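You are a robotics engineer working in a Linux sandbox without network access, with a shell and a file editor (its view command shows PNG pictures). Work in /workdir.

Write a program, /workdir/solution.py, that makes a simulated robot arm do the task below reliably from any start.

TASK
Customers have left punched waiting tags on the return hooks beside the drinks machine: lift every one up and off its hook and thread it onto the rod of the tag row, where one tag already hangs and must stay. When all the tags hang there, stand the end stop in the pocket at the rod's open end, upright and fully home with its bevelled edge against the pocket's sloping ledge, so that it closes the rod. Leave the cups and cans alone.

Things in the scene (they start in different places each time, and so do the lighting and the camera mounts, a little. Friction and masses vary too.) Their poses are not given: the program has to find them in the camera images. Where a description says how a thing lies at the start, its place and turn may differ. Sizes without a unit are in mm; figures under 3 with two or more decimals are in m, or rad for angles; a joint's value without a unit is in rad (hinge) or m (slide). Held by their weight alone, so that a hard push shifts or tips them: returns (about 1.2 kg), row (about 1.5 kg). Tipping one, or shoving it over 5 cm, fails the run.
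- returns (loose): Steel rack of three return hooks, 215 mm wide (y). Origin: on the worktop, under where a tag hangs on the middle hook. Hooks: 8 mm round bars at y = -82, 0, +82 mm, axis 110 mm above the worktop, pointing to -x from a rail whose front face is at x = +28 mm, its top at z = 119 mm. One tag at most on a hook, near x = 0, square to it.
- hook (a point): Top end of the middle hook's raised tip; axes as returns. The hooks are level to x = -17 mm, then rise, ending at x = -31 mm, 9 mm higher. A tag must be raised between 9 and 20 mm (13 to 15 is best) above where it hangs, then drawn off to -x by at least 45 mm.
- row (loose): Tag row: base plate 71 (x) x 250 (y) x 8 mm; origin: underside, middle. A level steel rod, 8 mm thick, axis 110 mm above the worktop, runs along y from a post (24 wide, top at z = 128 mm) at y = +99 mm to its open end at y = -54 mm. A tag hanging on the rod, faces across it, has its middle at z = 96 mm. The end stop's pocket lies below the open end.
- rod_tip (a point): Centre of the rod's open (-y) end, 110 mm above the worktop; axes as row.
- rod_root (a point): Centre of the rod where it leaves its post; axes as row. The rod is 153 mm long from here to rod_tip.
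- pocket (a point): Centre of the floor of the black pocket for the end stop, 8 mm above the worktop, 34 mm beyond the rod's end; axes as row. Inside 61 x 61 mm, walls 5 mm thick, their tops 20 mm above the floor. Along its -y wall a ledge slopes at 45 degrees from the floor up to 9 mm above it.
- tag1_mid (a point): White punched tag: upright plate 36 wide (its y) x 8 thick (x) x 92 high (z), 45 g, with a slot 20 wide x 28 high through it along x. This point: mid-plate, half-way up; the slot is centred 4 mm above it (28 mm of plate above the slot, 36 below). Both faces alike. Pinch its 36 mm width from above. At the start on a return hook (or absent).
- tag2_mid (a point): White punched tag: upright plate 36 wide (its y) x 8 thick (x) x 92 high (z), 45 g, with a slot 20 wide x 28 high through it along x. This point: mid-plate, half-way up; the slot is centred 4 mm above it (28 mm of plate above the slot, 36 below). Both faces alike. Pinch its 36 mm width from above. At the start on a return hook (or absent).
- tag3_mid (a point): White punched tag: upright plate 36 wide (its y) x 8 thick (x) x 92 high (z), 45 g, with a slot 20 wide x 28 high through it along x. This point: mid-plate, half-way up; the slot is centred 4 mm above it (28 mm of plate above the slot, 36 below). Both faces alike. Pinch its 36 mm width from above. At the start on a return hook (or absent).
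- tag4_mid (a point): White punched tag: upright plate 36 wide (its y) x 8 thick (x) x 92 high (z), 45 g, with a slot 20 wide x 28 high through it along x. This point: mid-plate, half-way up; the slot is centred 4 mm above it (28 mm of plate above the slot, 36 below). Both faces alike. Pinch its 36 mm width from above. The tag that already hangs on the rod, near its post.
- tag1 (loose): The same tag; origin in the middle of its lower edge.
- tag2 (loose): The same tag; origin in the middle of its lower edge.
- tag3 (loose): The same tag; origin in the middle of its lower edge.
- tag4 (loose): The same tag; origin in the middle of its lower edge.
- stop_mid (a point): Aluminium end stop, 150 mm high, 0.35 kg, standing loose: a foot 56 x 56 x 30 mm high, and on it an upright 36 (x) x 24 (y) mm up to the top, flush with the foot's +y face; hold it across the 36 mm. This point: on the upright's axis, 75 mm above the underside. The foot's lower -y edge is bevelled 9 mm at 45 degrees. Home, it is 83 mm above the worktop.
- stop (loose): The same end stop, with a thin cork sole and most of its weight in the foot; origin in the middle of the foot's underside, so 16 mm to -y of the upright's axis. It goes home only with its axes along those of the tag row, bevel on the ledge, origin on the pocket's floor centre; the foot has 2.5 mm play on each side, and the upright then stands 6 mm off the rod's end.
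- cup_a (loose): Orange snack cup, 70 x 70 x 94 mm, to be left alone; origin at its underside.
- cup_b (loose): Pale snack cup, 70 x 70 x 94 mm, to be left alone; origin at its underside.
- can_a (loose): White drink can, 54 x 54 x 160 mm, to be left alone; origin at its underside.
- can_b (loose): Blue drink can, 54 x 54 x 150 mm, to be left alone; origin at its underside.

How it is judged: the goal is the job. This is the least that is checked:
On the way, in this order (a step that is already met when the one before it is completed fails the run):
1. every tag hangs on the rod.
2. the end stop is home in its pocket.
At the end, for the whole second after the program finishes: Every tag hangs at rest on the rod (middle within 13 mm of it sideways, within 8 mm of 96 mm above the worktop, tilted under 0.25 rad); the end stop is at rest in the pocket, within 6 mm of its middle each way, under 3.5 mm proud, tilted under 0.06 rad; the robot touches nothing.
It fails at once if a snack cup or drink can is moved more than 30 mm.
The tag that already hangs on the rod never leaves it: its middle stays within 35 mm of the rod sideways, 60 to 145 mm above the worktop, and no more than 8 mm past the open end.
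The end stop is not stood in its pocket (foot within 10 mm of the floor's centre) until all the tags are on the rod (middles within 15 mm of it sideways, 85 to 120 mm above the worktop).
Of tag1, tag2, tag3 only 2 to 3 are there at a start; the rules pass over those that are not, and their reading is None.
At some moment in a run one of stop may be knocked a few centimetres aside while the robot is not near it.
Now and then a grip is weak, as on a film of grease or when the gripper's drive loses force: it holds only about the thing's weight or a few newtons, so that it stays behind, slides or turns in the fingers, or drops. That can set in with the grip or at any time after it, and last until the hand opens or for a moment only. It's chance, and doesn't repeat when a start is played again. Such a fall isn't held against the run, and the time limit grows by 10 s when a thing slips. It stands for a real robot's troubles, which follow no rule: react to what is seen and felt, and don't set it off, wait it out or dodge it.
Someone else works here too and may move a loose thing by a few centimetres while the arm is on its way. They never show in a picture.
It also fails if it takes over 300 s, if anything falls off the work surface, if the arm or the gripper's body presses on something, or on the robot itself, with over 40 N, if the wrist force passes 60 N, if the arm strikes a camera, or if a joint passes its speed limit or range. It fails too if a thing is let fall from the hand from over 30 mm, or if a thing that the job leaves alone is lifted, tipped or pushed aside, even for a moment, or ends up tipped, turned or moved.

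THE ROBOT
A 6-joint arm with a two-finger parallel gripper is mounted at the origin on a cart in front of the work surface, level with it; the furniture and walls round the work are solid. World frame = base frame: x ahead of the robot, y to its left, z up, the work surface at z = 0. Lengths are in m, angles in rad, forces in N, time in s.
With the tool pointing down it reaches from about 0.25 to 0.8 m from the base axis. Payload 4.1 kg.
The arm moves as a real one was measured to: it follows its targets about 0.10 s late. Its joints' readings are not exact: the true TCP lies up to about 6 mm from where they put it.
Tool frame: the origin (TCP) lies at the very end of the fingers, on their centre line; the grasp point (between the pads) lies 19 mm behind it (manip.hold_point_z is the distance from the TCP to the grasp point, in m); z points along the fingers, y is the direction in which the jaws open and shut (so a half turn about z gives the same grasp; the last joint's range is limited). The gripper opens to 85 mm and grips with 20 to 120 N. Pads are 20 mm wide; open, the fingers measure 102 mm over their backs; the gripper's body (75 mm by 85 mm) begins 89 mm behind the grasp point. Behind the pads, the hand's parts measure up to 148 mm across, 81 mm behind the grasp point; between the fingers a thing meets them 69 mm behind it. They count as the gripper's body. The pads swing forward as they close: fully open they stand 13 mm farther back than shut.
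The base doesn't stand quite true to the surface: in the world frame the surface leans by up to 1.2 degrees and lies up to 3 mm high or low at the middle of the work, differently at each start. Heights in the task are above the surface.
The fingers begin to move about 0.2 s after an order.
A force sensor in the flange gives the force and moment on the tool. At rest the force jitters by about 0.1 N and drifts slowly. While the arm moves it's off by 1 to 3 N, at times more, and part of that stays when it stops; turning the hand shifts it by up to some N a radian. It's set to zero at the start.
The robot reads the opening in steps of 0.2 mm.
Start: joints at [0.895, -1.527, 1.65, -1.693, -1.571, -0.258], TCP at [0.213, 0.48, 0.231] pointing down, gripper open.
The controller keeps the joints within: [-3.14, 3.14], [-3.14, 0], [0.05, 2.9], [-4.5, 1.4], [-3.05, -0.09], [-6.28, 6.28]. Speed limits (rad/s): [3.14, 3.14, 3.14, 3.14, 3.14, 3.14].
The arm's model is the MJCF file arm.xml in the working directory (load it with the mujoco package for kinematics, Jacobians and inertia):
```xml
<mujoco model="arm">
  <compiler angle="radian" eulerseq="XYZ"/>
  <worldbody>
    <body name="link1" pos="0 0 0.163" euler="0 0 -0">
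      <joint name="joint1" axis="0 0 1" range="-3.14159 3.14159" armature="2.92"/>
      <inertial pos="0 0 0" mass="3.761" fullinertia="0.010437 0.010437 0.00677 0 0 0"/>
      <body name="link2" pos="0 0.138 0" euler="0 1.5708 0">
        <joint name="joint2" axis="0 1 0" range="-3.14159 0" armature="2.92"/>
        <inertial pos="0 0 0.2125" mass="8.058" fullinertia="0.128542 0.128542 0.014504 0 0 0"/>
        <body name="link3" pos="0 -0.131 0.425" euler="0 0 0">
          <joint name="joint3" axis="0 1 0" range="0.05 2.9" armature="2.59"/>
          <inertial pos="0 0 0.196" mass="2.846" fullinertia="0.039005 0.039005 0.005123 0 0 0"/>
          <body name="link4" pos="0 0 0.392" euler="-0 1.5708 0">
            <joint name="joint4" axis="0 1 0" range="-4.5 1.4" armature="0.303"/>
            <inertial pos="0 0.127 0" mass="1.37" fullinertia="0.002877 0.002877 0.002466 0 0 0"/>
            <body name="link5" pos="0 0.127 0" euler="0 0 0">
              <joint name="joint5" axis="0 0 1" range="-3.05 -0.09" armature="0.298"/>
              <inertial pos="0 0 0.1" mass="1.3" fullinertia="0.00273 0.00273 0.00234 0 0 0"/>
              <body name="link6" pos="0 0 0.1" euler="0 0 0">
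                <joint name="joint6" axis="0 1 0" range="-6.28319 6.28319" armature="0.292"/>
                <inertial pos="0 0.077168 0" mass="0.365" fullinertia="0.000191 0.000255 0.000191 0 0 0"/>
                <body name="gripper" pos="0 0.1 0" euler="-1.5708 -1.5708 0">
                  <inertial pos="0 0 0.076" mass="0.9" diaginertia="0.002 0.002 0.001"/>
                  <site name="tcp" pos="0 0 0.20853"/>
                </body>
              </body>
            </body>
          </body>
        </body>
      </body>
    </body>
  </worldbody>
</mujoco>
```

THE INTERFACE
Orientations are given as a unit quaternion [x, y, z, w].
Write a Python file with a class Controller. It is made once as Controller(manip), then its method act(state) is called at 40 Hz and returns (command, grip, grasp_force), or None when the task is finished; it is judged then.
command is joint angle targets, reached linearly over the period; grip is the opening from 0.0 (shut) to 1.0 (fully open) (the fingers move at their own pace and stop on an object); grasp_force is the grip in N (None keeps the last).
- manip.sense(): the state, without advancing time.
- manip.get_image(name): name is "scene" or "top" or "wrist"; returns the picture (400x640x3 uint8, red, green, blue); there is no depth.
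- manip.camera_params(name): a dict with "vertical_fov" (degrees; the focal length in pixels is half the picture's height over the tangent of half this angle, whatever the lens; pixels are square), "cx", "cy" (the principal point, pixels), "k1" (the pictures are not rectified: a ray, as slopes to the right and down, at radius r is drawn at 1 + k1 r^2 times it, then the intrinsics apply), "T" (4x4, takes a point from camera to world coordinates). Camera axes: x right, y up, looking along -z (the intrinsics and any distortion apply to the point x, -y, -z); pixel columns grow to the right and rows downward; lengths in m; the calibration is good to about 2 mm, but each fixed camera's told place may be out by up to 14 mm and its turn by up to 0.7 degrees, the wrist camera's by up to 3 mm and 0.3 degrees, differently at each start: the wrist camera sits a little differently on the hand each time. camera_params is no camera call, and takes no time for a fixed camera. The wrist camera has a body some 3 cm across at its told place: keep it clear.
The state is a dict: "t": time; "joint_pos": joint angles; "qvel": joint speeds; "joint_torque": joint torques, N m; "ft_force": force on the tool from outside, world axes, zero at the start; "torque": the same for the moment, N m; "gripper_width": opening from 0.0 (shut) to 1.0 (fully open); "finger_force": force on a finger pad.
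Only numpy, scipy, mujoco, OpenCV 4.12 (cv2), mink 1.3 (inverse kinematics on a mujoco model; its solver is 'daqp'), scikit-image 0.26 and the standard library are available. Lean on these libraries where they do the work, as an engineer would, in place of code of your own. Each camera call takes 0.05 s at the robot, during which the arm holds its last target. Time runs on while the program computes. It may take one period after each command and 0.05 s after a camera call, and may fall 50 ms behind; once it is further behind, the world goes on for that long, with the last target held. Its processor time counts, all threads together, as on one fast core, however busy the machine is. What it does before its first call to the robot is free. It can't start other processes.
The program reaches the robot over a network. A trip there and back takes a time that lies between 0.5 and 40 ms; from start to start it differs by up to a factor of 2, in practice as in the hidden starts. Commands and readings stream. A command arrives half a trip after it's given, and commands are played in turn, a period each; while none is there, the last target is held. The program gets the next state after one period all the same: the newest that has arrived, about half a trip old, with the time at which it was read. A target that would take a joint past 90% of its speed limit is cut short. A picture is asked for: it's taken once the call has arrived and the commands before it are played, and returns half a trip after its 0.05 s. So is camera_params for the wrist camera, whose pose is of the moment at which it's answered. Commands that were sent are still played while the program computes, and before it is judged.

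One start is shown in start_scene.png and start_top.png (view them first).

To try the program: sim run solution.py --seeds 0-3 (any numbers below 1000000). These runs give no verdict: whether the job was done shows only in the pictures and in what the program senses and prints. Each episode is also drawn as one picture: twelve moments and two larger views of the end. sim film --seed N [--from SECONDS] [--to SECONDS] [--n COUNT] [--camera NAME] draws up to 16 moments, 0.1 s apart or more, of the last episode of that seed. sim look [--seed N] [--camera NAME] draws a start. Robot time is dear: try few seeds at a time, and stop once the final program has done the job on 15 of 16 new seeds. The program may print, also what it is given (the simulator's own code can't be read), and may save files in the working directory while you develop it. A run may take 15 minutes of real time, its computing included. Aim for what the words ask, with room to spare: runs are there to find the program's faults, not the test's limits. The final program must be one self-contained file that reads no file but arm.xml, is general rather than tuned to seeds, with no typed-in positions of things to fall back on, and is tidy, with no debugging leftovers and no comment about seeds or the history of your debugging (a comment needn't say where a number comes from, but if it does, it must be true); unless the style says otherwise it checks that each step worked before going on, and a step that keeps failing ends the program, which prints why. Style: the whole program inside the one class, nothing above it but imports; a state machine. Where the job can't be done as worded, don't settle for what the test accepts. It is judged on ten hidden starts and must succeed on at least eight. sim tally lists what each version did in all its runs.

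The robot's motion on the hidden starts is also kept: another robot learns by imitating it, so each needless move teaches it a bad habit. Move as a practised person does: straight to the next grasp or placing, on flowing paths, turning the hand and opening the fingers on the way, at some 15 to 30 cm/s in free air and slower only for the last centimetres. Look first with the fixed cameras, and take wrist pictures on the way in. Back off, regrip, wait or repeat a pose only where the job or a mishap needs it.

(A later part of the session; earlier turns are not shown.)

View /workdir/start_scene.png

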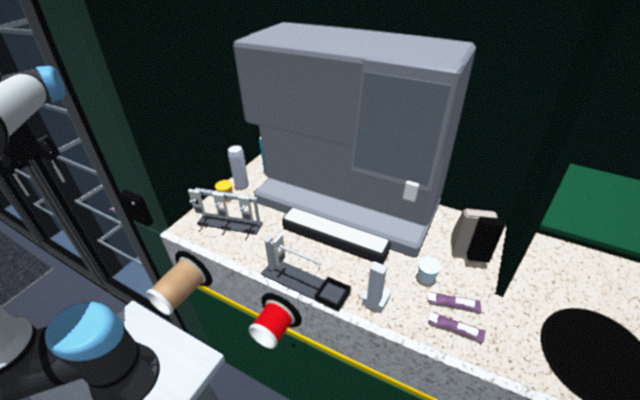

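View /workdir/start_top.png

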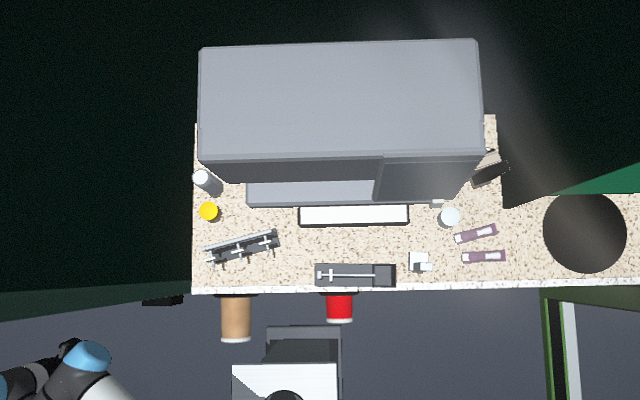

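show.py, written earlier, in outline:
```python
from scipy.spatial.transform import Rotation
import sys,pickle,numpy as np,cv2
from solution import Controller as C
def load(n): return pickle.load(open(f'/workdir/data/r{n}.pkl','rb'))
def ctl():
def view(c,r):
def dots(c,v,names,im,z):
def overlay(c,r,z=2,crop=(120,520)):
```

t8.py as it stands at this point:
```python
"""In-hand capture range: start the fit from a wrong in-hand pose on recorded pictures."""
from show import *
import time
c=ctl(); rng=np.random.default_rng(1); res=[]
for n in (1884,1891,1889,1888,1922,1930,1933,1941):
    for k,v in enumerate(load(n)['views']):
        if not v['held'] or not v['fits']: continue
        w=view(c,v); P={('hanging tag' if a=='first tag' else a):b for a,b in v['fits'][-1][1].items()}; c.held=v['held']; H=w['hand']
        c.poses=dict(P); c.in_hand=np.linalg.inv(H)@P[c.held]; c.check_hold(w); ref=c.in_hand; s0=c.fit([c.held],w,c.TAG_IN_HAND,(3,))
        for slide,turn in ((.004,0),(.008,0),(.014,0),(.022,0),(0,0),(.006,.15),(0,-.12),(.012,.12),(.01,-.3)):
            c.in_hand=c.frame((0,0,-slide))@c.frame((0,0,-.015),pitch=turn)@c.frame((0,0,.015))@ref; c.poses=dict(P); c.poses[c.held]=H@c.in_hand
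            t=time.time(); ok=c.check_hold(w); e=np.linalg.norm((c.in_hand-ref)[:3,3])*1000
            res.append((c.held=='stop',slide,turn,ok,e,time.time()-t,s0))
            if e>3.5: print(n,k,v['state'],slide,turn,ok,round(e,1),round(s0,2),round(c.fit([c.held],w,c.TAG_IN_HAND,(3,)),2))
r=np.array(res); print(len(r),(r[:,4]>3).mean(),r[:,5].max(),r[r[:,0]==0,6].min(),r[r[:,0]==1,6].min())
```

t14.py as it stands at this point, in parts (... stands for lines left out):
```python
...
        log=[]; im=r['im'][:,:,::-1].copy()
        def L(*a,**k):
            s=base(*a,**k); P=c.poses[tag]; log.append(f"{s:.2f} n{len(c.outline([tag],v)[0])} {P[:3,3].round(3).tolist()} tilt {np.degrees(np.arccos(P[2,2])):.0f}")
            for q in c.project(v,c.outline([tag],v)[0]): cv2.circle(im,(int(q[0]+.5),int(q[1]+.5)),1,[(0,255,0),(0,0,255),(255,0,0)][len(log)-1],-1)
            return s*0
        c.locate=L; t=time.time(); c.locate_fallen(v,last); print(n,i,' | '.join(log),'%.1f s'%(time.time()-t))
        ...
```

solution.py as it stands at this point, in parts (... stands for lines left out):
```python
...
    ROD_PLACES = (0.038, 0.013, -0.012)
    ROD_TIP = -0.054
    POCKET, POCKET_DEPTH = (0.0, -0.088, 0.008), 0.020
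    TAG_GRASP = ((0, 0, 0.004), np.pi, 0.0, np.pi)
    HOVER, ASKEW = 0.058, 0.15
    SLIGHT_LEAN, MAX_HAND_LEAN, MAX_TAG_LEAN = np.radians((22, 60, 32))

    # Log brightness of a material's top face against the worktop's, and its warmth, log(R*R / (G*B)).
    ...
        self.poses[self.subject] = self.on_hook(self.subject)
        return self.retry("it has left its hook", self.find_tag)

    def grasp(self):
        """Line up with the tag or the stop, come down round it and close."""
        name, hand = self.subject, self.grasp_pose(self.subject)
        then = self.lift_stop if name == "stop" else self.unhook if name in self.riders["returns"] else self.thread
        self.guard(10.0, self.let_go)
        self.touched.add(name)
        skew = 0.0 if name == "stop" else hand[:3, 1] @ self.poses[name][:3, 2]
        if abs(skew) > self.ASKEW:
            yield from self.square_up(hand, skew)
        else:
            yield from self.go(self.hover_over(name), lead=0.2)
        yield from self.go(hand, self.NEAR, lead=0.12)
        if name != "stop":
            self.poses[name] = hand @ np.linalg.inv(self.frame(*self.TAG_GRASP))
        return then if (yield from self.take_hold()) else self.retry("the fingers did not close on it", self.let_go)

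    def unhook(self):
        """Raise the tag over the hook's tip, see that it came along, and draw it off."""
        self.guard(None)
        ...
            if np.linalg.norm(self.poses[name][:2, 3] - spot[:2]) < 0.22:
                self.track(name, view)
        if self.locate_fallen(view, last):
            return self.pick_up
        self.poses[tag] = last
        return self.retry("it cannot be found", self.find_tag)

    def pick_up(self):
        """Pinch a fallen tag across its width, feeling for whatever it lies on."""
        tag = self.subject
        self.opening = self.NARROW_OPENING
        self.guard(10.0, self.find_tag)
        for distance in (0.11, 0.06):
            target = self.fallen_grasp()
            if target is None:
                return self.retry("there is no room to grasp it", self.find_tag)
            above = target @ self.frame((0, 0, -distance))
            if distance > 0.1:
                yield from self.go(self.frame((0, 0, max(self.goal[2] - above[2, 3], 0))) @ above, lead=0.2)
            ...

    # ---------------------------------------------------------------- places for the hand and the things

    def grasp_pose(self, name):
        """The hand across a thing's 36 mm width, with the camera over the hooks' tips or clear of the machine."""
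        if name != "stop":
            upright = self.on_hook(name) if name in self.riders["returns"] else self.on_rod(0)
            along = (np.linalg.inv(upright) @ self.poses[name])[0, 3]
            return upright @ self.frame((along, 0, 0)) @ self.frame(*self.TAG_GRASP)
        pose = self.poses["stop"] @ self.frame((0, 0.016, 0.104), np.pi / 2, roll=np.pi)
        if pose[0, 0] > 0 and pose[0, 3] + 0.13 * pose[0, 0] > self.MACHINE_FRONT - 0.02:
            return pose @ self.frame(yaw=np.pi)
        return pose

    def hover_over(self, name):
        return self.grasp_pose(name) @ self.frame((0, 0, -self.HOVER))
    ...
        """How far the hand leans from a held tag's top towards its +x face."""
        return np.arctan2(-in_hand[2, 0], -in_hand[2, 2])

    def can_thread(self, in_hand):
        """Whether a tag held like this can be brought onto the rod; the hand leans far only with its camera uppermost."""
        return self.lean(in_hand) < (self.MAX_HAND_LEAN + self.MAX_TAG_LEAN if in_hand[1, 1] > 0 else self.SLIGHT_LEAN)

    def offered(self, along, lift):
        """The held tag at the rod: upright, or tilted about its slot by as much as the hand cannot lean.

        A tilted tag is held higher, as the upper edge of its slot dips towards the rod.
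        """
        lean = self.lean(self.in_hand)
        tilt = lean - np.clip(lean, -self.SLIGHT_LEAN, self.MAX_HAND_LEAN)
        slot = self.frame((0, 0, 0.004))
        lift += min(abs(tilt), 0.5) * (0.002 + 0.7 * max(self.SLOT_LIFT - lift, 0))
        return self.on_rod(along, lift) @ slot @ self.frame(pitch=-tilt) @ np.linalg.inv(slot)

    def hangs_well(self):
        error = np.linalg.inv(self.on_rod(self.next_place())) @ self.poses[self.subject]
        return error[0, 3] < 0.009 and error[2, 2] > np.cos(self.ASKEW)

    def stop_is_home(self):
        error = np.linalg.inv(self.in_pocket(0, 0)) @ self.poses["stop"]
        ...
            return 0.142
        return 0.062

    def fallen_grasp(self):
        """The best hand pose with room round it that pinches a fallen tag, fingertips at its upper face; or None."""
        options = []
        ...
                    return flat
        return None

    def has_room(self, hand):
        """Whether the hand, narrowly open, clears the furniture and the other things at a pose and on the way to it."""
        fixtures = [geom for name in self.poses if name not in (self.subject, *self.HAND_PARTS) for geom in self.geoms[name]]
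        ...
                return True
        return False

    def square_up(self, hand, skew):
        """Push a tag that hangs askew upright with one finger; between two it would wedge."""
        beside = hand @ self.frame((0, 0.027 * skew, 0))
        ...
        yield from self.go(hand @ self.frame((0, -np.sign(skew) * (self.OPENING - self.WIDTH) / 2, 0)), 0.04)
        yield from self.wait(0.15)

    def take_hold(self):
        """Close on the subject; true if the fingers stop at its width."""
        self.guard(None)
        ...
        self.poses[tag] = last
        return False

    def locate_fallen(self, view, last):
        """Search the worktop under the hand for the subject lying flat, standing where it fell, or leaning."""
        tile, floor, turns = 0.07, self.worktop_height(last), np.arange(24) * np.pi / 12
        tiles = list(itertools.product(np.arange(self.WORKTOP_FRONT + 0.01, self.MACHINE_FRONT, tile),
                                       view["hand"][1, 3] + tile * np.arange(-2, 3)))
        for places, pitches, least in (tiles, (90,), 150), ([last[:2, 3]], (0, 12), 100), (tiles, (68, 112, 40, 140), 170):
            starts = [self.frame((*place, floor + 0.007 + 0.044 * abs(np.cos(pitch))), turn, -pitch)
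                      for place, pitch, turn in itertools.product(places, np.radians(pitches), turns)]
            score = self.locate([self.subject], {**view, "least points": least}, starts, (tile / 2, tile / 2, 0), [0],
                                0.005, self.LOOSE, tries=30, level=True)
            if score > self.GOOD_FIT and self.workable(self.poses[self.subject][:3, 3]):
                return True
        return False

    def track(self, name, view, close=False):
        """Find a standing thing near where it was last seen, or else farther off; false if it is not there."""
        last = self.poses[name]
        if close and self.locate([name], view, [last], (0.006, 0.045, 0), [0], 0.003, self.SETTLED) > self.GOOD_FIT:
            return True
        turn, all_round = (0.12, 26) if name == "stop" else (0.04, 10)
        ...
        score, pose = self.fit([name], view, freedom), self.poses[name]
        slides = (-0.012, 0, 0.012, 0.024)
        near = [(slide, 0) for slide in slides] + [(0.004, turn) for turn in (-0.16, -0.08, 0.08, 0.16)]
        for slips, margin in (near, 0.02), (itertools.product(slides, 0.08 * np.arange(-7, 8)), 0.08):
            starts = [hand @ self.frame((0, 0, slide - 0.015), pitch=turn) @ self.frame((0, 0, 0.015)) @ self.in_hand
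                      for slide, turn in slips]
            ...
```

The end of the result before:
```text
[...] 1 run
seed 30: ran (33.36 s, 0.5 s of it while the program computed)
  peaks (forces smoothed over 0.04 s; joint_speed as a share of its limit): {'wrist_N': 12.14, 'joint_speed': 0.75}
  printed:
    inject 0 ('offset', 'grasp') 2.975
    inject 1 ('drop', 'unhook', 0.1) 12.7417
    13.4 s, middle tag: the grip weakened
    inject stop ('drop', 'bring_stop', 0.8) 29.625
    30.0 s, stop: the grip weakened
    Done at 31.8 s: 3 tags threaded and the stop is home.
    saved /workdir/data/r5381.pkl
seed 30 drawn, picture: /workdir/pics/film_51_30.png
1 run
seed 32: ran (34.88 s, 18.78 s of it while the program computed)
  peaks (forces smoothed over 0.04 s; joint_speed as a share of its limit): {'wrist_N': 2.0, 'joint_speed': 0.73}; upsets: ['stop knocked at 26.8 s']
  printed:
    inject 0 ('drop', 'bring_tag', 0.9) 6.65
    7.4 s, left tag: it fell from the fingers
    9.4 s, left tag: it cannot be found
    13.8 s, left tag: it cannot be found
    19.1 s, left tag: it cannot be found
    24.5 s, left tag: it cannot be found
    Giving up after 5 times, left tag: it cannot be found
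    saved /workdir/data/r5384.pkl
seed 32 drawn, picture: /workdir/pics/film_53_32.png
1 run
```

```bash
cd /workdir && python3 show.py 5380 | sed -n '30,100p'; cat > t20.py <<'E'
from show import *
c=ctl(); D=load(5380); ims=[]
for i,r in enumerate(D['views']):
    if r['state'] in('check_rod','find_tag','pick_up'): ims.append(overlay(c,r,1.2,(100,580)))
D=load(5384)
for i,r in enumerate(D['views']):
    if r['state'] in('find_tag',) and len(ims)<9: r=dict(r); r['fits']=[]; ims.append(overlay(c,r,.9,(0,640))); ims[-1]=cv2.copyMakeBorder(ims[-1],0,120,0,0,0)
sheet(ims,3,'a0.png')
for st,out,name,lim,push in load(5380)['log']:
    if 12<st['t']<13.4 or 15.5<st['t']<16.7: 
        if int(st['t']*40)%3==0: print('%.2f'%st['t'],name,'%.1f'%(st['gripper_width']*85),'%.1f'%st['finger_force'],st['ft_force'].round(1),(c.hand(st['joint_pos'])[:3,3]*1000).round(1))
E
python3 t20.py
```

View /workdir/a0.png

```text
8.54    v6 middle tag score 0.62 hand [-0.1 -0.0 -2.9] [-179.9 -0.0 0.3] 32 ms
9.44 INJECT 0 ('crooked',)
9.57 >> release_tag middle tag
10.03    v7 middle tag score 0.18 row [-2.5 50.5 96.2] [-88.7 -1.9 1.4] 8 ms
10.03    v7 middle tag score 0.50 row [-1.2 38.1 96.4] [-90.1 -0.2 -19.6] 36 ms
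10.03 >> check_rod middle tag
11.07    v8 row score 0.69 world [444.6 -190.3 0.1] [10.1 -0.5 -0.3] 19 ms
11.07    v8 middle tag score 0.18 returns [-83.2 -364.5 95.2] [-85.9 -1.2 -0.1] 24 ms
11.07    v8 middle tag score 0.52 returns [-86.9 -292.8 95.0] [-86.0 -0.2 -20.7] 147 ms
11.07 >> grasp middle tag
13.30 >> let_go middle tag
14.07 >> check_rod middle tag
14.68    v9 row score 0.67 world [442.9 -190.6 0.1] [10.4 -0.5 -0.2] 14 ms
14.68    v9 middle tag score 0.17 returns [-85.3 -364.8 95.1] [-85.2 -0.8 0.4] 20 ms
14.68    v9 middle tag score 0.56 returns [-89.2 -292.7 95.2] [-85.5 -0.3 -21.7] 116 ms
14.68 >> grasp middle tag
16.23 >> bumped middle tag
16.60 >> let_go middle tag
17.12 >> check_rod middle tag
17.74    v10 row score 0.68 world [442.5 -190.5 0.0] [10.5 -0.5 -0.2] 16 ms
17.74    v10 middle tag score 0.17 returns [-86.0 -364.8 95.1] [-85.6 -0.9 -1.0] 20 ms
17.74    v10 middle tag score 0.57 returns [-90.4 -292.6 94.9] [-85.9 -0.3 20.0] 108 ms
17.74 >> grasp middle tag
20.02 >> thread middle tag
20.13    v11 row score 0.59 world [447.8 -189.3 0.6] [8.7 -0.5 -0.3] 12 ms
20.13    v11 middle tag score 0.48 hand [0.2 -0.4 -4.5] [-179.8 -0.7 0.2] 4 ms
20.13    v11 middle tag score 0.51 hand [-2.5 -0.5 -10.7] [180.0 0.3 0.1] 32 ms
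20.41 >> release_tag middle tag
20.87    v12 middle tag score 0.48 row [-0.1 41.6 95.9] [-90.3 0.1 2.1] 11 ms
21.27 >> reach_tag left tag
23.11    v13 returns score 0.58 world [494.3 148.6 1.9] [6.3 -1.3 -0.2] 36 ms
23.11    v13 left tag score 0.61 returns [4.1 82.3 96.0] [0.2 0.1 0.2] 8 ms
23.11    v13 right tag score 0.60 returns [1.0 -82.4 95.7] [-0.3 0.3 -0.8] 4 ms
23.11 >> grasp left tag
24.13 >> unhook left tag
24.57    v14 left tag score 0.56 hand [-0.7 -0.2 -4.9] [-179.5 0.1 0.1] 4 ms
24.57    v14 left tag score 0.57 hand [-0.5 -0.2 -4.4] [-179.6 0.0 0.1] 24 ms
25.04 >> bring_tag left tag
26.07 INJECT 1 ('drop', 'bring_tag', 1.0)
26.59 >> lost_hold left tag
26.99 >> let_go left tag
27.24 >> find_tag left tag
28.45    v15 row score 0.73 world [446.8 -190.3 1.5] [8.7 -0.4 -0.2] 38 ms
28.45    v15 returns score 0.66 world [493.0 149.2 1.0] [6.4 -1.3 -0.1] 35 ms
28.45    v15 left tag score 0.47 row [-27.9 160.9 2.3] [134.0 -86.0 -105.9] 675 ms
28.45 >> pick_up left tag
31.15    v16 left tag score 0.53 row [-19.5 166.6 -5.7] [-47.6 -89.4 76.6] 16 ms
32.56    v17 left tag score 0.46 row [-26.4 161.4 -0.9] [-175.1 -86.3 -156.5] 12 ms
35.58    v18 left tag score 0.45 hand [29.0 -0.3 0.2] [-22.6 -87.7 -158.0] 4 ms
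35.58    v18 left tag score 0.44 hand [29.0 -0.4 -0.1] [-37.2 -88.5 -143.3] 20 ms
35.58 >> lay_down left tag
12.07 grasp 58.0 0.0 [-0.   0.4 -0.1] [ 445.7 -150.1  102.4]
12.15 grasp 58.0 0.0 [0.2 0.6 0.1] [ 445.7 -150.2  100.4]
12.22 grasp 58.0 0.0 [0.6 0.1 0.7] [ 444.7 -150.5  100.1]
12.30 grasp 58.0 0.0 [0.3 0.6 0.9] [ 442.2 -150.9  100. ]
12.38 grasp 58.0 0.2 [1.1 0.1 1.1] [ 439.5 -151.4  100. ]
12.45 grasp 58.0 0.5 [2.1 0.5 0.8] [ 436.6 -152.   100. ]
12.53 grasp 58.0 1.2 [2.7 1.  2.6] [ 433.8 -152.5  100.1]
12.60 grasp 58.0 3.1 [6.5 1.8 6. ] [ 431.4 -153.1  100.4]
12.68 grasp 58.0 3.7 [7.5 1.7 7.5] [ 428.7 -153.6  100.5]
12.75 grasp 58.0 3.5 [7.3 1.5 7.5] [ 427.6 -153.9  100.7]
12.82 grasp 58.0 3.5 [7.  1.6 7.3] [ 427.2 -154.   100.7]
12.90 grasp 58.0 3.4 [6.9 1.7 7. ] [ 427.2 -154.   100.7]
12.97 grasp 58.0 3.0 [5.2 1.8 6.1] [ 428.5 -153.7  100.6]
13.05 grasp 58.0 0.0 [0.6 0.5 0.4] [ 432.1 -152.8  100.2]
13.12 grasp 58.0 0.4 [ 0.4  0.4 -0.1] [ 435.6 -152.2  100. ]
13.20 grasp 56.7 1.9 [-4.2  0.1  3.9] [ 436.6 -151.9  100. ]
13.28 grasp 50.8 16.5 [-6.4  0.9 12.5] [ 436.8 -152.2  100.3]
13.35 let_go 50.6 16.7 [-6.3  0.6 11.2] [ 436.8 -152.2  100.4]
15.53 grasp 58.0 0.0 [0.6 1.2 0.8] [ 444.3 -150.2  111.4]
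15.60 grasp 58.0 0.0 [0.1 0.5 0.4] [ 444.3 -150.1  103.9]
15.68 grasp 58.0 0.0 [0.  0.8 0.6] [ 444.3 -150.1  100.8]
15.75 grasp 58.0 0.0 [0.4 0.5 0.5] [ 443.7 -150.3  100.1]
15.82 grasp 58.0 0.0 [ 1.1  0.8 -0. ] [ 441.6 -150.7   99.9]
15.90 grasp 58.0 0.7 [2.4 1.1 0.8] [ 438.9 -151.2   99.9]
15.97 grasp 58.0 0.5 [1.7 0.4 0.4] [ 436.1 -151.8  100. ]
16.05 grasp 58.0 1.0 [2.8 0.5 1.9] [ 433.2 -152.3  100. ]
16.12 grasp 58.0 3.2 [6.3 1.5 6.4] [ 430.6 -152.9  100.2]
16.20 grasp 58.0 3.6 [7.4 1.9 7. ] [ 428.2 -153.6  100.7]
16.27 bumped 58.0 4.5 [ 7.7  2.9 11. ] [ 426.2 -154.   100.9]
16.35 bumped 58.0 2.8 [6.  1.  3.8] [ 427.1 -153.9  101.3]
16.43 bumped 58.0 0.0 [1.4 0.6 0.1] [ 429.2 -153.5  102.8]
16.50 bumped 58.0 0.0 [1.  0.9 0. ] [ 430.4 -153.2  103.9]
16.57 bumped 58.0 0.0 [ 0.3  0.2 -0.2] [ 430.7 -153.   104.1]
16.65 let_go 58.0 0.1 [-0.   0.4  0.1] [ 430.8 -153.   104.2]
```

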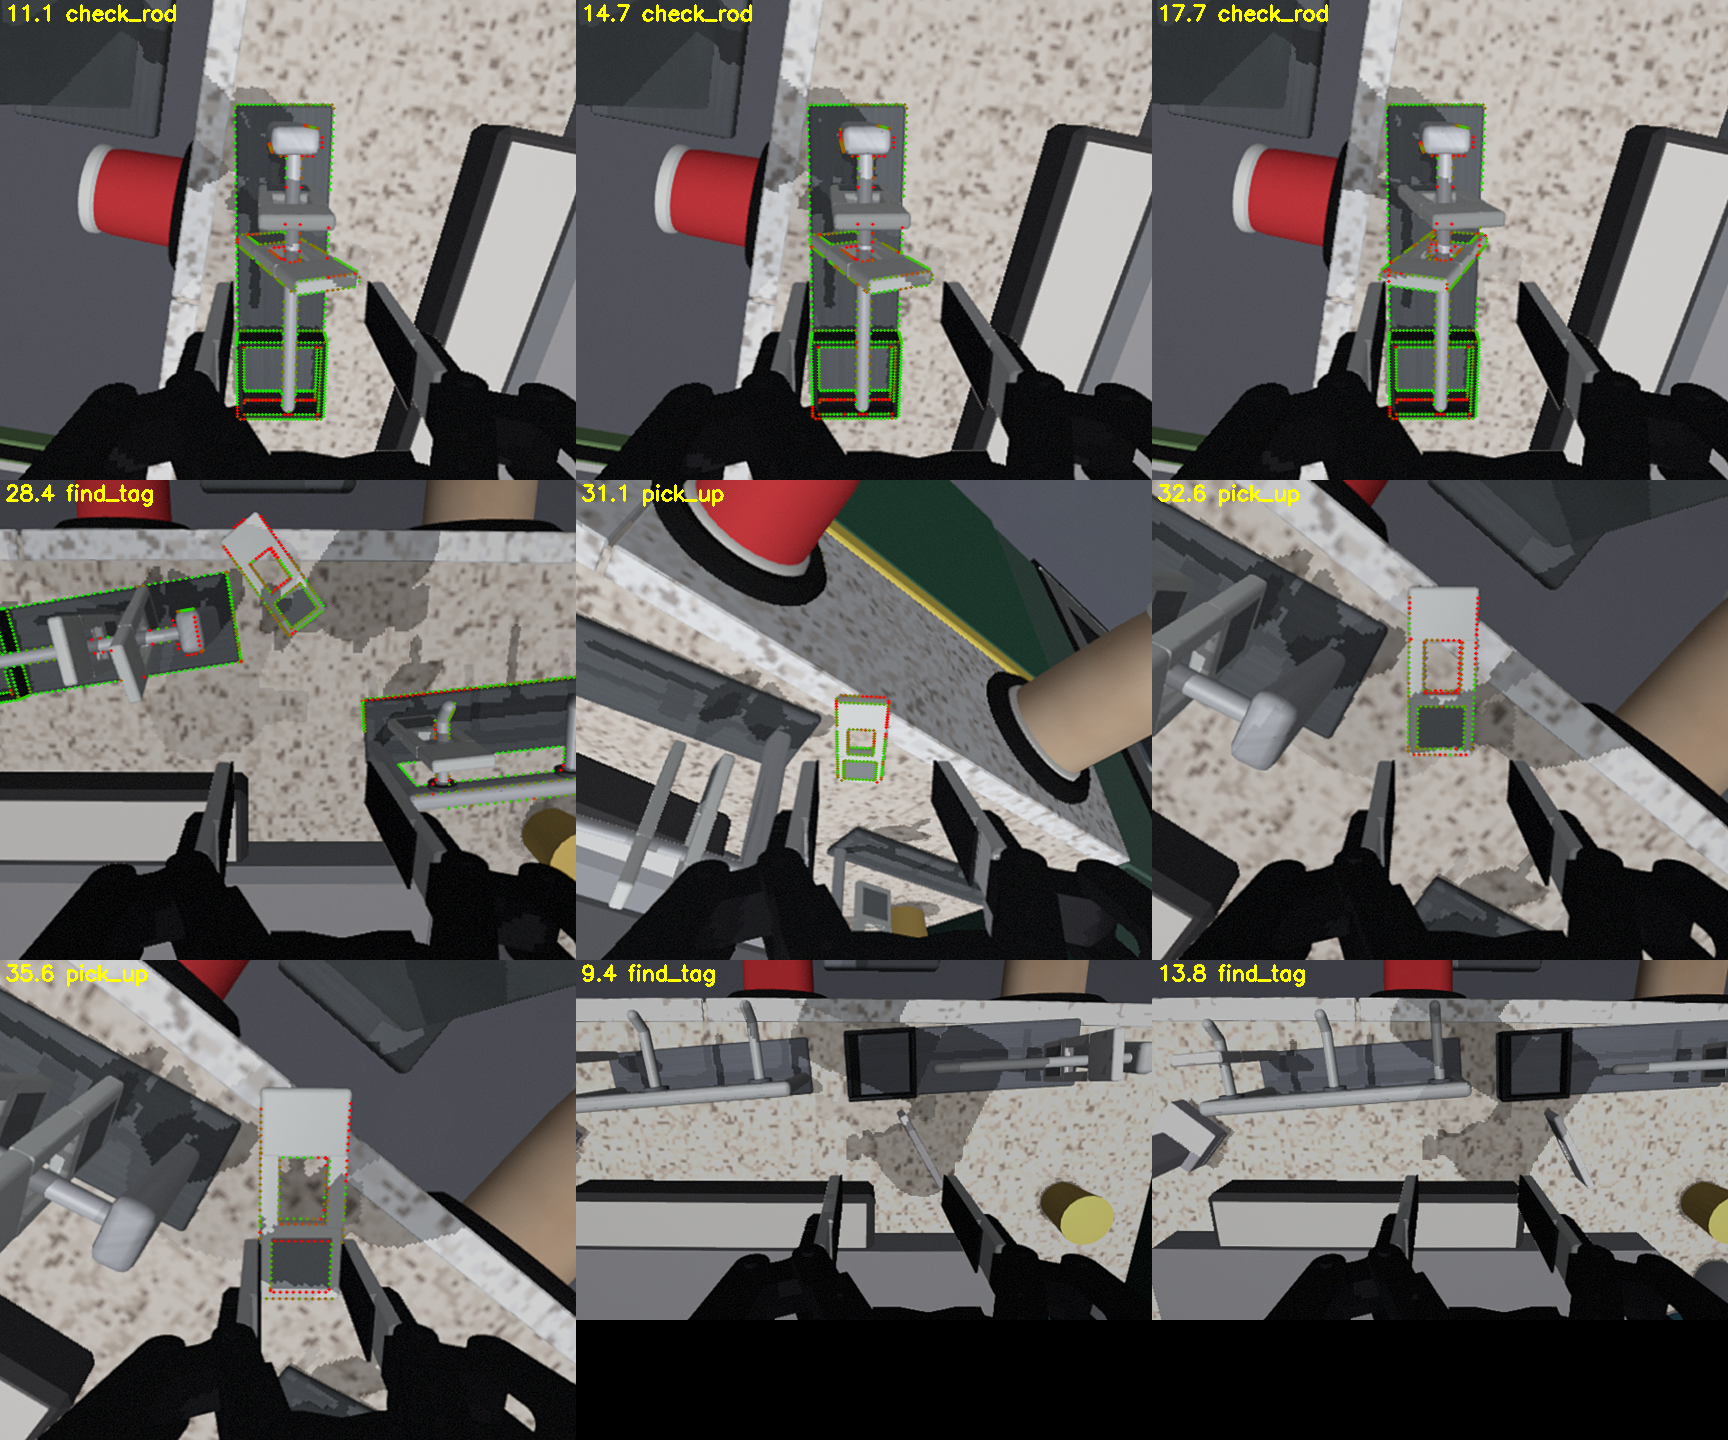

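```bash
cd /workdir && python3 - <<'E'
s=open('solution.py').read()
def rep(a,b,n=1):
    global s
    assert s.count(a)==n,(a,s.count(a))
    s=s.replace(a,b)
def cut(a,b,new):
    global s
    i=s.index(a); j=s.index(b,i); s=s[:i]+new+s[j:]
cut('    def grasp(self)','    def unhook','''    def grasp(self):
        """Line up with the tag or the stop, come down round it and close."""
        name = self.subject
        then = self.lift_stop if name == "stop" else self.unhook if name in self.riders["returns"] else self.thread
        self.guard(10.0, self.let_go)
        self.touched.add(name)
        yield from self.go(self.hover_over(name), lead=0.2)
        yield from self.go(self.grasp_pose(name), self.NEAR, lead=0.12)
        return then if (yield from self.take_hold()) else self.retry("the fingers did not close on it", self.let_go)

''')
cut('    def square_up','    def take_hold','')
cut('''    def grasp_pose''','''        pose = self.poses["stop"] @''','''    def grasp_pose(self, name):
        """The hand across a thing's 36 mm width, with the camera over the hooks' tips or clear of the machine.

        It tilts with a tag that hangs askew, which would otherwise wedge between the fingers.
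        """
        if name != "stop":
            upright = self.on_hook(name) if name in self.riders["returns"] else self.on_rod(0)
            upright[:3, 3] = self.poses[name][:3, 3]
            swing = -np.arcsin(upright[:3, 1] @ self.poses[name][:3, 2])
            return upright @ self.frame(roll=swing if abs(swing) > self.ASKEW / 2 else 0) @ self.frame((0, 0, 0.004), np.pi, roll=np.pi)
''')
rep("    TAG_GRASP = ((0, 0, 0.004), np.pi, 0.0, np.pi)\n","")
rep("np.radians((22, 60, 32))","np.radians((22, 60, 36))")
rep("for slips, margin in (near, 0.02)","for slips, margin in (near, 0.04)")
cut('    def can_thread','    def hangs_well','''    def can_thread(self, in_hand):
        """Whether a tag held like this can be brought onto the rod; the hand leans far only with its camera uppermost."""
        if self.lean(in_hand) > (self.MAX_HAND_LEAN + self.MAX_TAG_LEAN if in_hand[1, 1] > 0 else self.SLIGHT_LEAN):
            return False
        return all(self.has_room(self.offered(along, self.SLOT_LIFT, in_hand) @ np.linalg.inv(in_hand))
                   for along in (self.ROD_TIP - 0.02, self.next_place()))

    def offered(self, along, lift, in_hand=None):
        """The held tag at the rod: upright, or tilted about its slot by as much as the hand cannot lean.

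        A tilted tag is held higher, as the upper edge of its slot dips towards the rod.
        """
        lean = self.lean(self.in_hand if in_hand is None else in_hand)
        tilt = lean - np.clip(lean, -self.SLIGHT_LEAN, self.MAX_HAND_LEAN)
        slot = self.frame((0, 0, 0.004))
        lift += min(abs(tilt), 0.5) * (0.002 + 0.7 * max(self.SLOT_LIFT - lift, 0))
        return self.on_rod(along, lift) @ slot @ self.frame(pitch=-tilt) @ np.linalg.inv(slot)

''')
cut('    def fallen_grasp','    def has_room','''    def grasps(self, pose):
        """The ways with room round them to pinch a fallen tag, fingertips at its upper face, handiest first.

        Each is the hand's pose, and the tag's with its axes turned so that the hand is on its +x side.
        """
        options = []
        for flip, side, lean, along in itertools.product((0, np.pi), (0, np.pi), np.radians(np.arange(0, 141, 10)),
                                                         (0.028, 0.014, 0, -0.016, -0.03)):
            tag = pose @ self.frame(yaw=flip)
            hand = tag @ self.frame((0, 0, along), pitch=lean) @ self.frame(yaw=np.pi + side, roll=np.pi) @ self.frame((0, 0, -0.004))
            tilt = np.arccos(np.clip(-hand[2, 2], -1, 1))
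            if tilt < np.radians(36):
                options.append((lean + 0.5 * tilt + 0.2 * side - 10 * along, hand, tag))
        return ((hand, tag) for _, hand, tag in sorted(options, key=lambda option: option[0]) if self.has_room(hand))

    def threading_grasp(self, pose):
        """The handiest of those grasps with which the tag can be threaded; or None."""
        return next(((hand, tag) for hand, tag in self.grasps(pose) if self.can_thread(np.linalg.inv(hand) @ tag)), None)

    def is_bare(self, flat):
        """Whether there is bare worktop for a tag to lie flat at a pose."""
        outline = np.array([(flat @ [0, y, z, 1])[:3] for y in (-0.018, 0.018) for z in (-0.046, 0, 0.046)])
        row, rack, stop = (self.in_axes_of(name, outline) for name in ("row", "returns", "stop"))
        taken = (abs(row[:, 0]) < 0.04) & (abs(row[:, 1]) < 0.13) | (abs(rack[:, 0] - 0.021) < 0.035) & (abs(rack[:, 1]) < 0.113)
        taken |= (abs(stop[:, :2]) < 0.045).all(1)
        return self.workable(outline - [0.02, 0, 0]).all() and not taken.any() and not self.near_clutter(outline, 0.015)

    def free_spot(self):
        """The nearest place to lay the held tag flat from which it can be picked up for threading; or None."""
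        here = self.hand()[:3, 3]
        spots = itertools.product(np.arange(self.WORKTOP_FRONT + 0.04, self.MACHINE_FRONT - 0.03, 0.015),
                                  here[1] + np.arange(-0.5, 0.51, 0.025))
        for spot in sorted(spots, key=lambda spot: np.linalg.norm(spot - here[:2])):
            for yaw in np.arange(8) * np.pi / 4:
                flat = self.frame((*spot, self.worktop_height(self.frame((*spot, 0))) + 0.003), yaw, pitch=-np.pi / 2)
                if self.is_bare(flat) and self.has_room(flat @ np.linalg.inv(self.in_hand)) and self.threading_grasp(flat):
                    return flat
        return None

''')
rep('''            target = self.fallen_grasp()
            if target is None:
                return self.retry("there is no room to grasp it", self.find_tag)
''','''            grasp = self.threading_grasp(self.poses[tag]) or next(self.grasps(self.poses[tag]), None)
            if grasp is None:
                return self.retry("there is no room to grasp it", self.find_tag)
            target, self.poses[tag] = grasp
''')
rep('''            return self.pick_up
        self.poses[tag] = last''','''            return self.topple if abs(self.poses[tag][2, 1]) > 0.7 else self.pick_up
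        self.poses[tag] = last''')
rep('''    def pick_up(self):''','''    def topple(self):
        """Push a tag that stands on its long edge over with one finger, if possible onto bare worktop."""
        tag, options = self.poses[self.subject], []
        for way, side, along in itertools.product((1, -1), (0, np.pi), (0, -0.025, 0.025)):
            push = way * self.unit(tag[:3, 0] * [1, 1, 0])
            heading = np.arctan2(push[1], push[0])
            start = self.frame(tag[:3, 3] + along * tag[:3, 2] + 0.015 * push, heading + np.pi / 2 + side, roll=np.pi)
            end = self.frame(0.027 * push) @ start
            flat = self.frame(tag[:3, 3] + 0.025 * push, heading + np.pi / 2, pitch=-np.pi / 2)
            if flat[0, 3] > self.WORKTOP_FRONT + 0.02 and self.has_room(start) and self.has_room(end):
                options.append((not self.is_bare(flat), abs(along) + 0.001 * abs(self.coordinates(start) - self.goal)[3], start, end))
        if not options:
            return self.retry("there is no room to push it over", self.find_tag)
        *_, start, end = min(options, key=lambda option: option[:2])
        self.guard(10.0, self.find_tag)
        yield from self.go(self.frame((*start[:2, 3], self.goal[2]), *self.coordinates(start)[3:]), lead=0.2)
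        yield from self.go(start, self.NEAR)
        yield from self.go(end, 0.05)
        return self.retry("pushed over to lie flat", self.find_tag)

    def pick_up(self):''')
cut('    def locate_fallen','    def track(','''    def locate_fallen(self, view, last):
        """Search the worktop under the hand for the subject: flat, upright where it fell, on its long edge, or leaning."""
        tile, floor, turns = 0.07, self.worktop_height(last), np.arange(24) * np.pi / 12
        tiles = list(itertools.product(np.arange(self.WORKTOP_FRONT + 0.01, self.MACHINE_FRONT, tile),
                                       view["hand"][1, 3] + tile * np.arange(-2, 3)))
        for places, tilts, least in ((tiles, [(90, 0)], 150), ([last[:2, 3]], [(0, 0), (12, 0)], 100), (tiles, [(0, 90)], 130),
                                     (tiles, [(68, 0), (112, 0), (40, 0), (140, 0)], 170)):
            starts = [self.frame((*place, floor + 0.003), turn, -pitch, roll)
                      for place, (pitch, roll), turn in itertools.product(places, np.radians(tilts), turns)]
            for start in starts:
                start[2, 3] += abs(start[2, :3]) @ (0.004, 0.015, 0.046)
            score = self.locate([self.subject], {**view, "least points": least}, starts, (tile / 2, tile / 2, 0), [0],
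                                0.005, self.LOOSE, tries=30, level=True)
            if score > self.GOOD_FIT and self.workable(self.poses[self.subject][:3, 3]):
                return True
        return False

''')
open('solution.py','w').write(s)
E
sed -i 's/\[(0,255,0),(0,0,255),(255,0,0)\]/[(0,255,0),(255,0,255),(0,0,255),(255,0,0)]/' t14.py
python3 t8.py > o1 & python3 t14.py 5384 4628 4629; wait; cat o1
```

View /workdir/a0.png

```text
5384 5 0.24 n117 [0.439, 0.035, 0.006] tilt 90 | 0.29 n127 [0.453, -0.066, 0.048] tilt 6 | 0.40 n89 [0.518, -0.005, 0.017] tilt 89 | 0.26 n134 [0.438, 0.023, 0.023] tilt 67 4.3 s
5384 6 0.21 n136 [0.366, -0.117, 0.002] tilt 88 | 0.27 n104 [0.409, -0.017, 0.049] tilt 3 | 0.54 n162 [0.518, -0.005, 0.018] tilt 90 | 0.24 n139 [0.475, 0.008, 0.023] tilt 67 4.2 s
5384 7 0.28 n184 [0.426, -0.106, 0.009] tilt 88 | 0.27 n95 [0.379, -0.071, 0.051] tilt 4 | 0.50 n162 [0.518, -0.005, 0.02] tilt 90 | 0.26 n179 [0.435, -0.094, 0.042] tilt 42 4.1 s
5384 8 0.19 n155 [0.37, -0.179, 0.008] tilt 91 | 0.27 n106 [0.409, -0.022, 0.051] tilt 12 | 0.33 n90 [0.36, -0.168, 0.02] tilt 89 | 0.23 n197 [0.475, -0.054, 0.044] tilt 39 4.9 s
5384 9 0.24 n103 [0.439, 0.031, 0.009] tilt 89 | 0.35 n118 [0.415, -0.024, 0.051] tilt 13 | 0.54 n173 [0.519, -0.006, 0.018] tilt 93 | 0.25 n152 [0.374, -0.046, 0.037] tilt 140 4.3 s
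4628 5 0.25 n146 [0.366, -0.161, 0.013] tilt 89 | 0.29 n114 [0.463, -0.159, 0.05] tilt 13 | 0.37 n60 [0.358, -0.164, 0.019] tilt 89 | 0.24 n158 [0.461, 0.041, 0.044] tilt 46 4.4 s
4628 6 0.25 n152 [0.467, -0.186, 0.009] tilt 91 | 0.28 n51 [0.455, -0.163, 0.05] tilt 4 | 0.41 n86 [0.45, -0.191, 0.02] tilt 89 | 0.23 n136 [0.368, -0.199, 0.041] tilt 42 4.6 s
4628 7 0.26 n192 [0.466, -0.188, 0.012] tilt 88 | 0.24 n84 [0.46, -0.158, 0.054] tilt 12 | 0.36 n94 [0.45, 0.051, 0.023] tilt 89 | 0.30 n140 [0.46, 0.032, 0.047] tilt 28 4.1 s
4628 8 0.25 n153 [0.466, -0.189, 0.011] tilt 85 | 0.28 n87 [0.461, -0.165, 0.053] tilt 1 | 0.33 n93 [0.358, -0.39, 0.022] tilt 92 | 0.22 n136 [0.376, -0.208, 0.047] tilt 139 4.4 s
4628 9 0.28 n149 [0.472, 0.206, 0.012] tilt 91 | 0.16 n126 [0.462, -0.137, 0.05] tilt 12 | 0.44 n112 [0.451, 0.058, 0.025] tilt 89 | 0.33 n138 [0.461, 0.038, 0.044] tilt 34 4.3 s
4629 5 0.30 n191 [0.476, 0.299, 0.006] tilt 90 | 0.25 n91 [0.506, 0.189, 0.045] tilt 9 | 0.38 n95 [0.36, 0.073, 0.016] tilt 87 | 0.35 n159 [0.423, 0.311, 0.039] tilt 142 4.3 s
4629 6 0.27 n157 [0.367, 0.1, -0.001] tilt 87 | 0.25 n69 [0.509, 0.164, 0.046] tilt 19 | 0.33 n94 [0.361, 0.154, 0.012] tilt 92 | 0.21 n111 [0.545, 0.185, 0.034] tilt 36 4.5 s
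4629 7 0.30 n175 [0.537, 0.158, 0.004] tilt 91 | 0.24 n115 [0.511, 0.188, 0.047] tilt 8 | 0.37 n95 [0.36, 0.071, 0.014] tilt 90 | 0.35 n155 [0.423, 0.311, 0.039] tilt 36 4.3 s
4629 9 0.30 n178 [0.423, 0.33, -0.002] tilt 93 | 0.39 n92 [0.413, 0.302, 0.036] tilt 3 | 0.36 n93 [0.359, 0.154, 0.004] tilt 89 | 0.37 n160 [0.423, 0.315, 0.03] tilt 37 4.3 s
4629 10 0.32 n202 [0.447, 0.303, -0.003] tilt 91 | 0.46 n105 [0.424, 0.28, 0.037] tilt 12 | 0.44 n115 [0.518, 0.286, 0.006] tilt 91 | 0.31 n154 [0.423, 0.315, 0.028] tilt 35 4.3 s
1891 8 unhook 0.022 0 True 3.5 0.45 0.51
1891 13 unhook 0.022 0 True 3.7 0.45 0.5
1891 20 lift_stop 0.008 0 True 3.7 0.51 0.49
1930 16 seat_stop 0.012 0.12 True 3.8 0.58 0.58
1933 3 unhook 0.012 0.12 True 4.2 0.56 0.56
1941 17 lift_stop 0 -0.12 False 14.1 0.44 0.13
783 0.017879948914431672 0.12349200248718262 0.44756548049295475 0.43356734085323245
```

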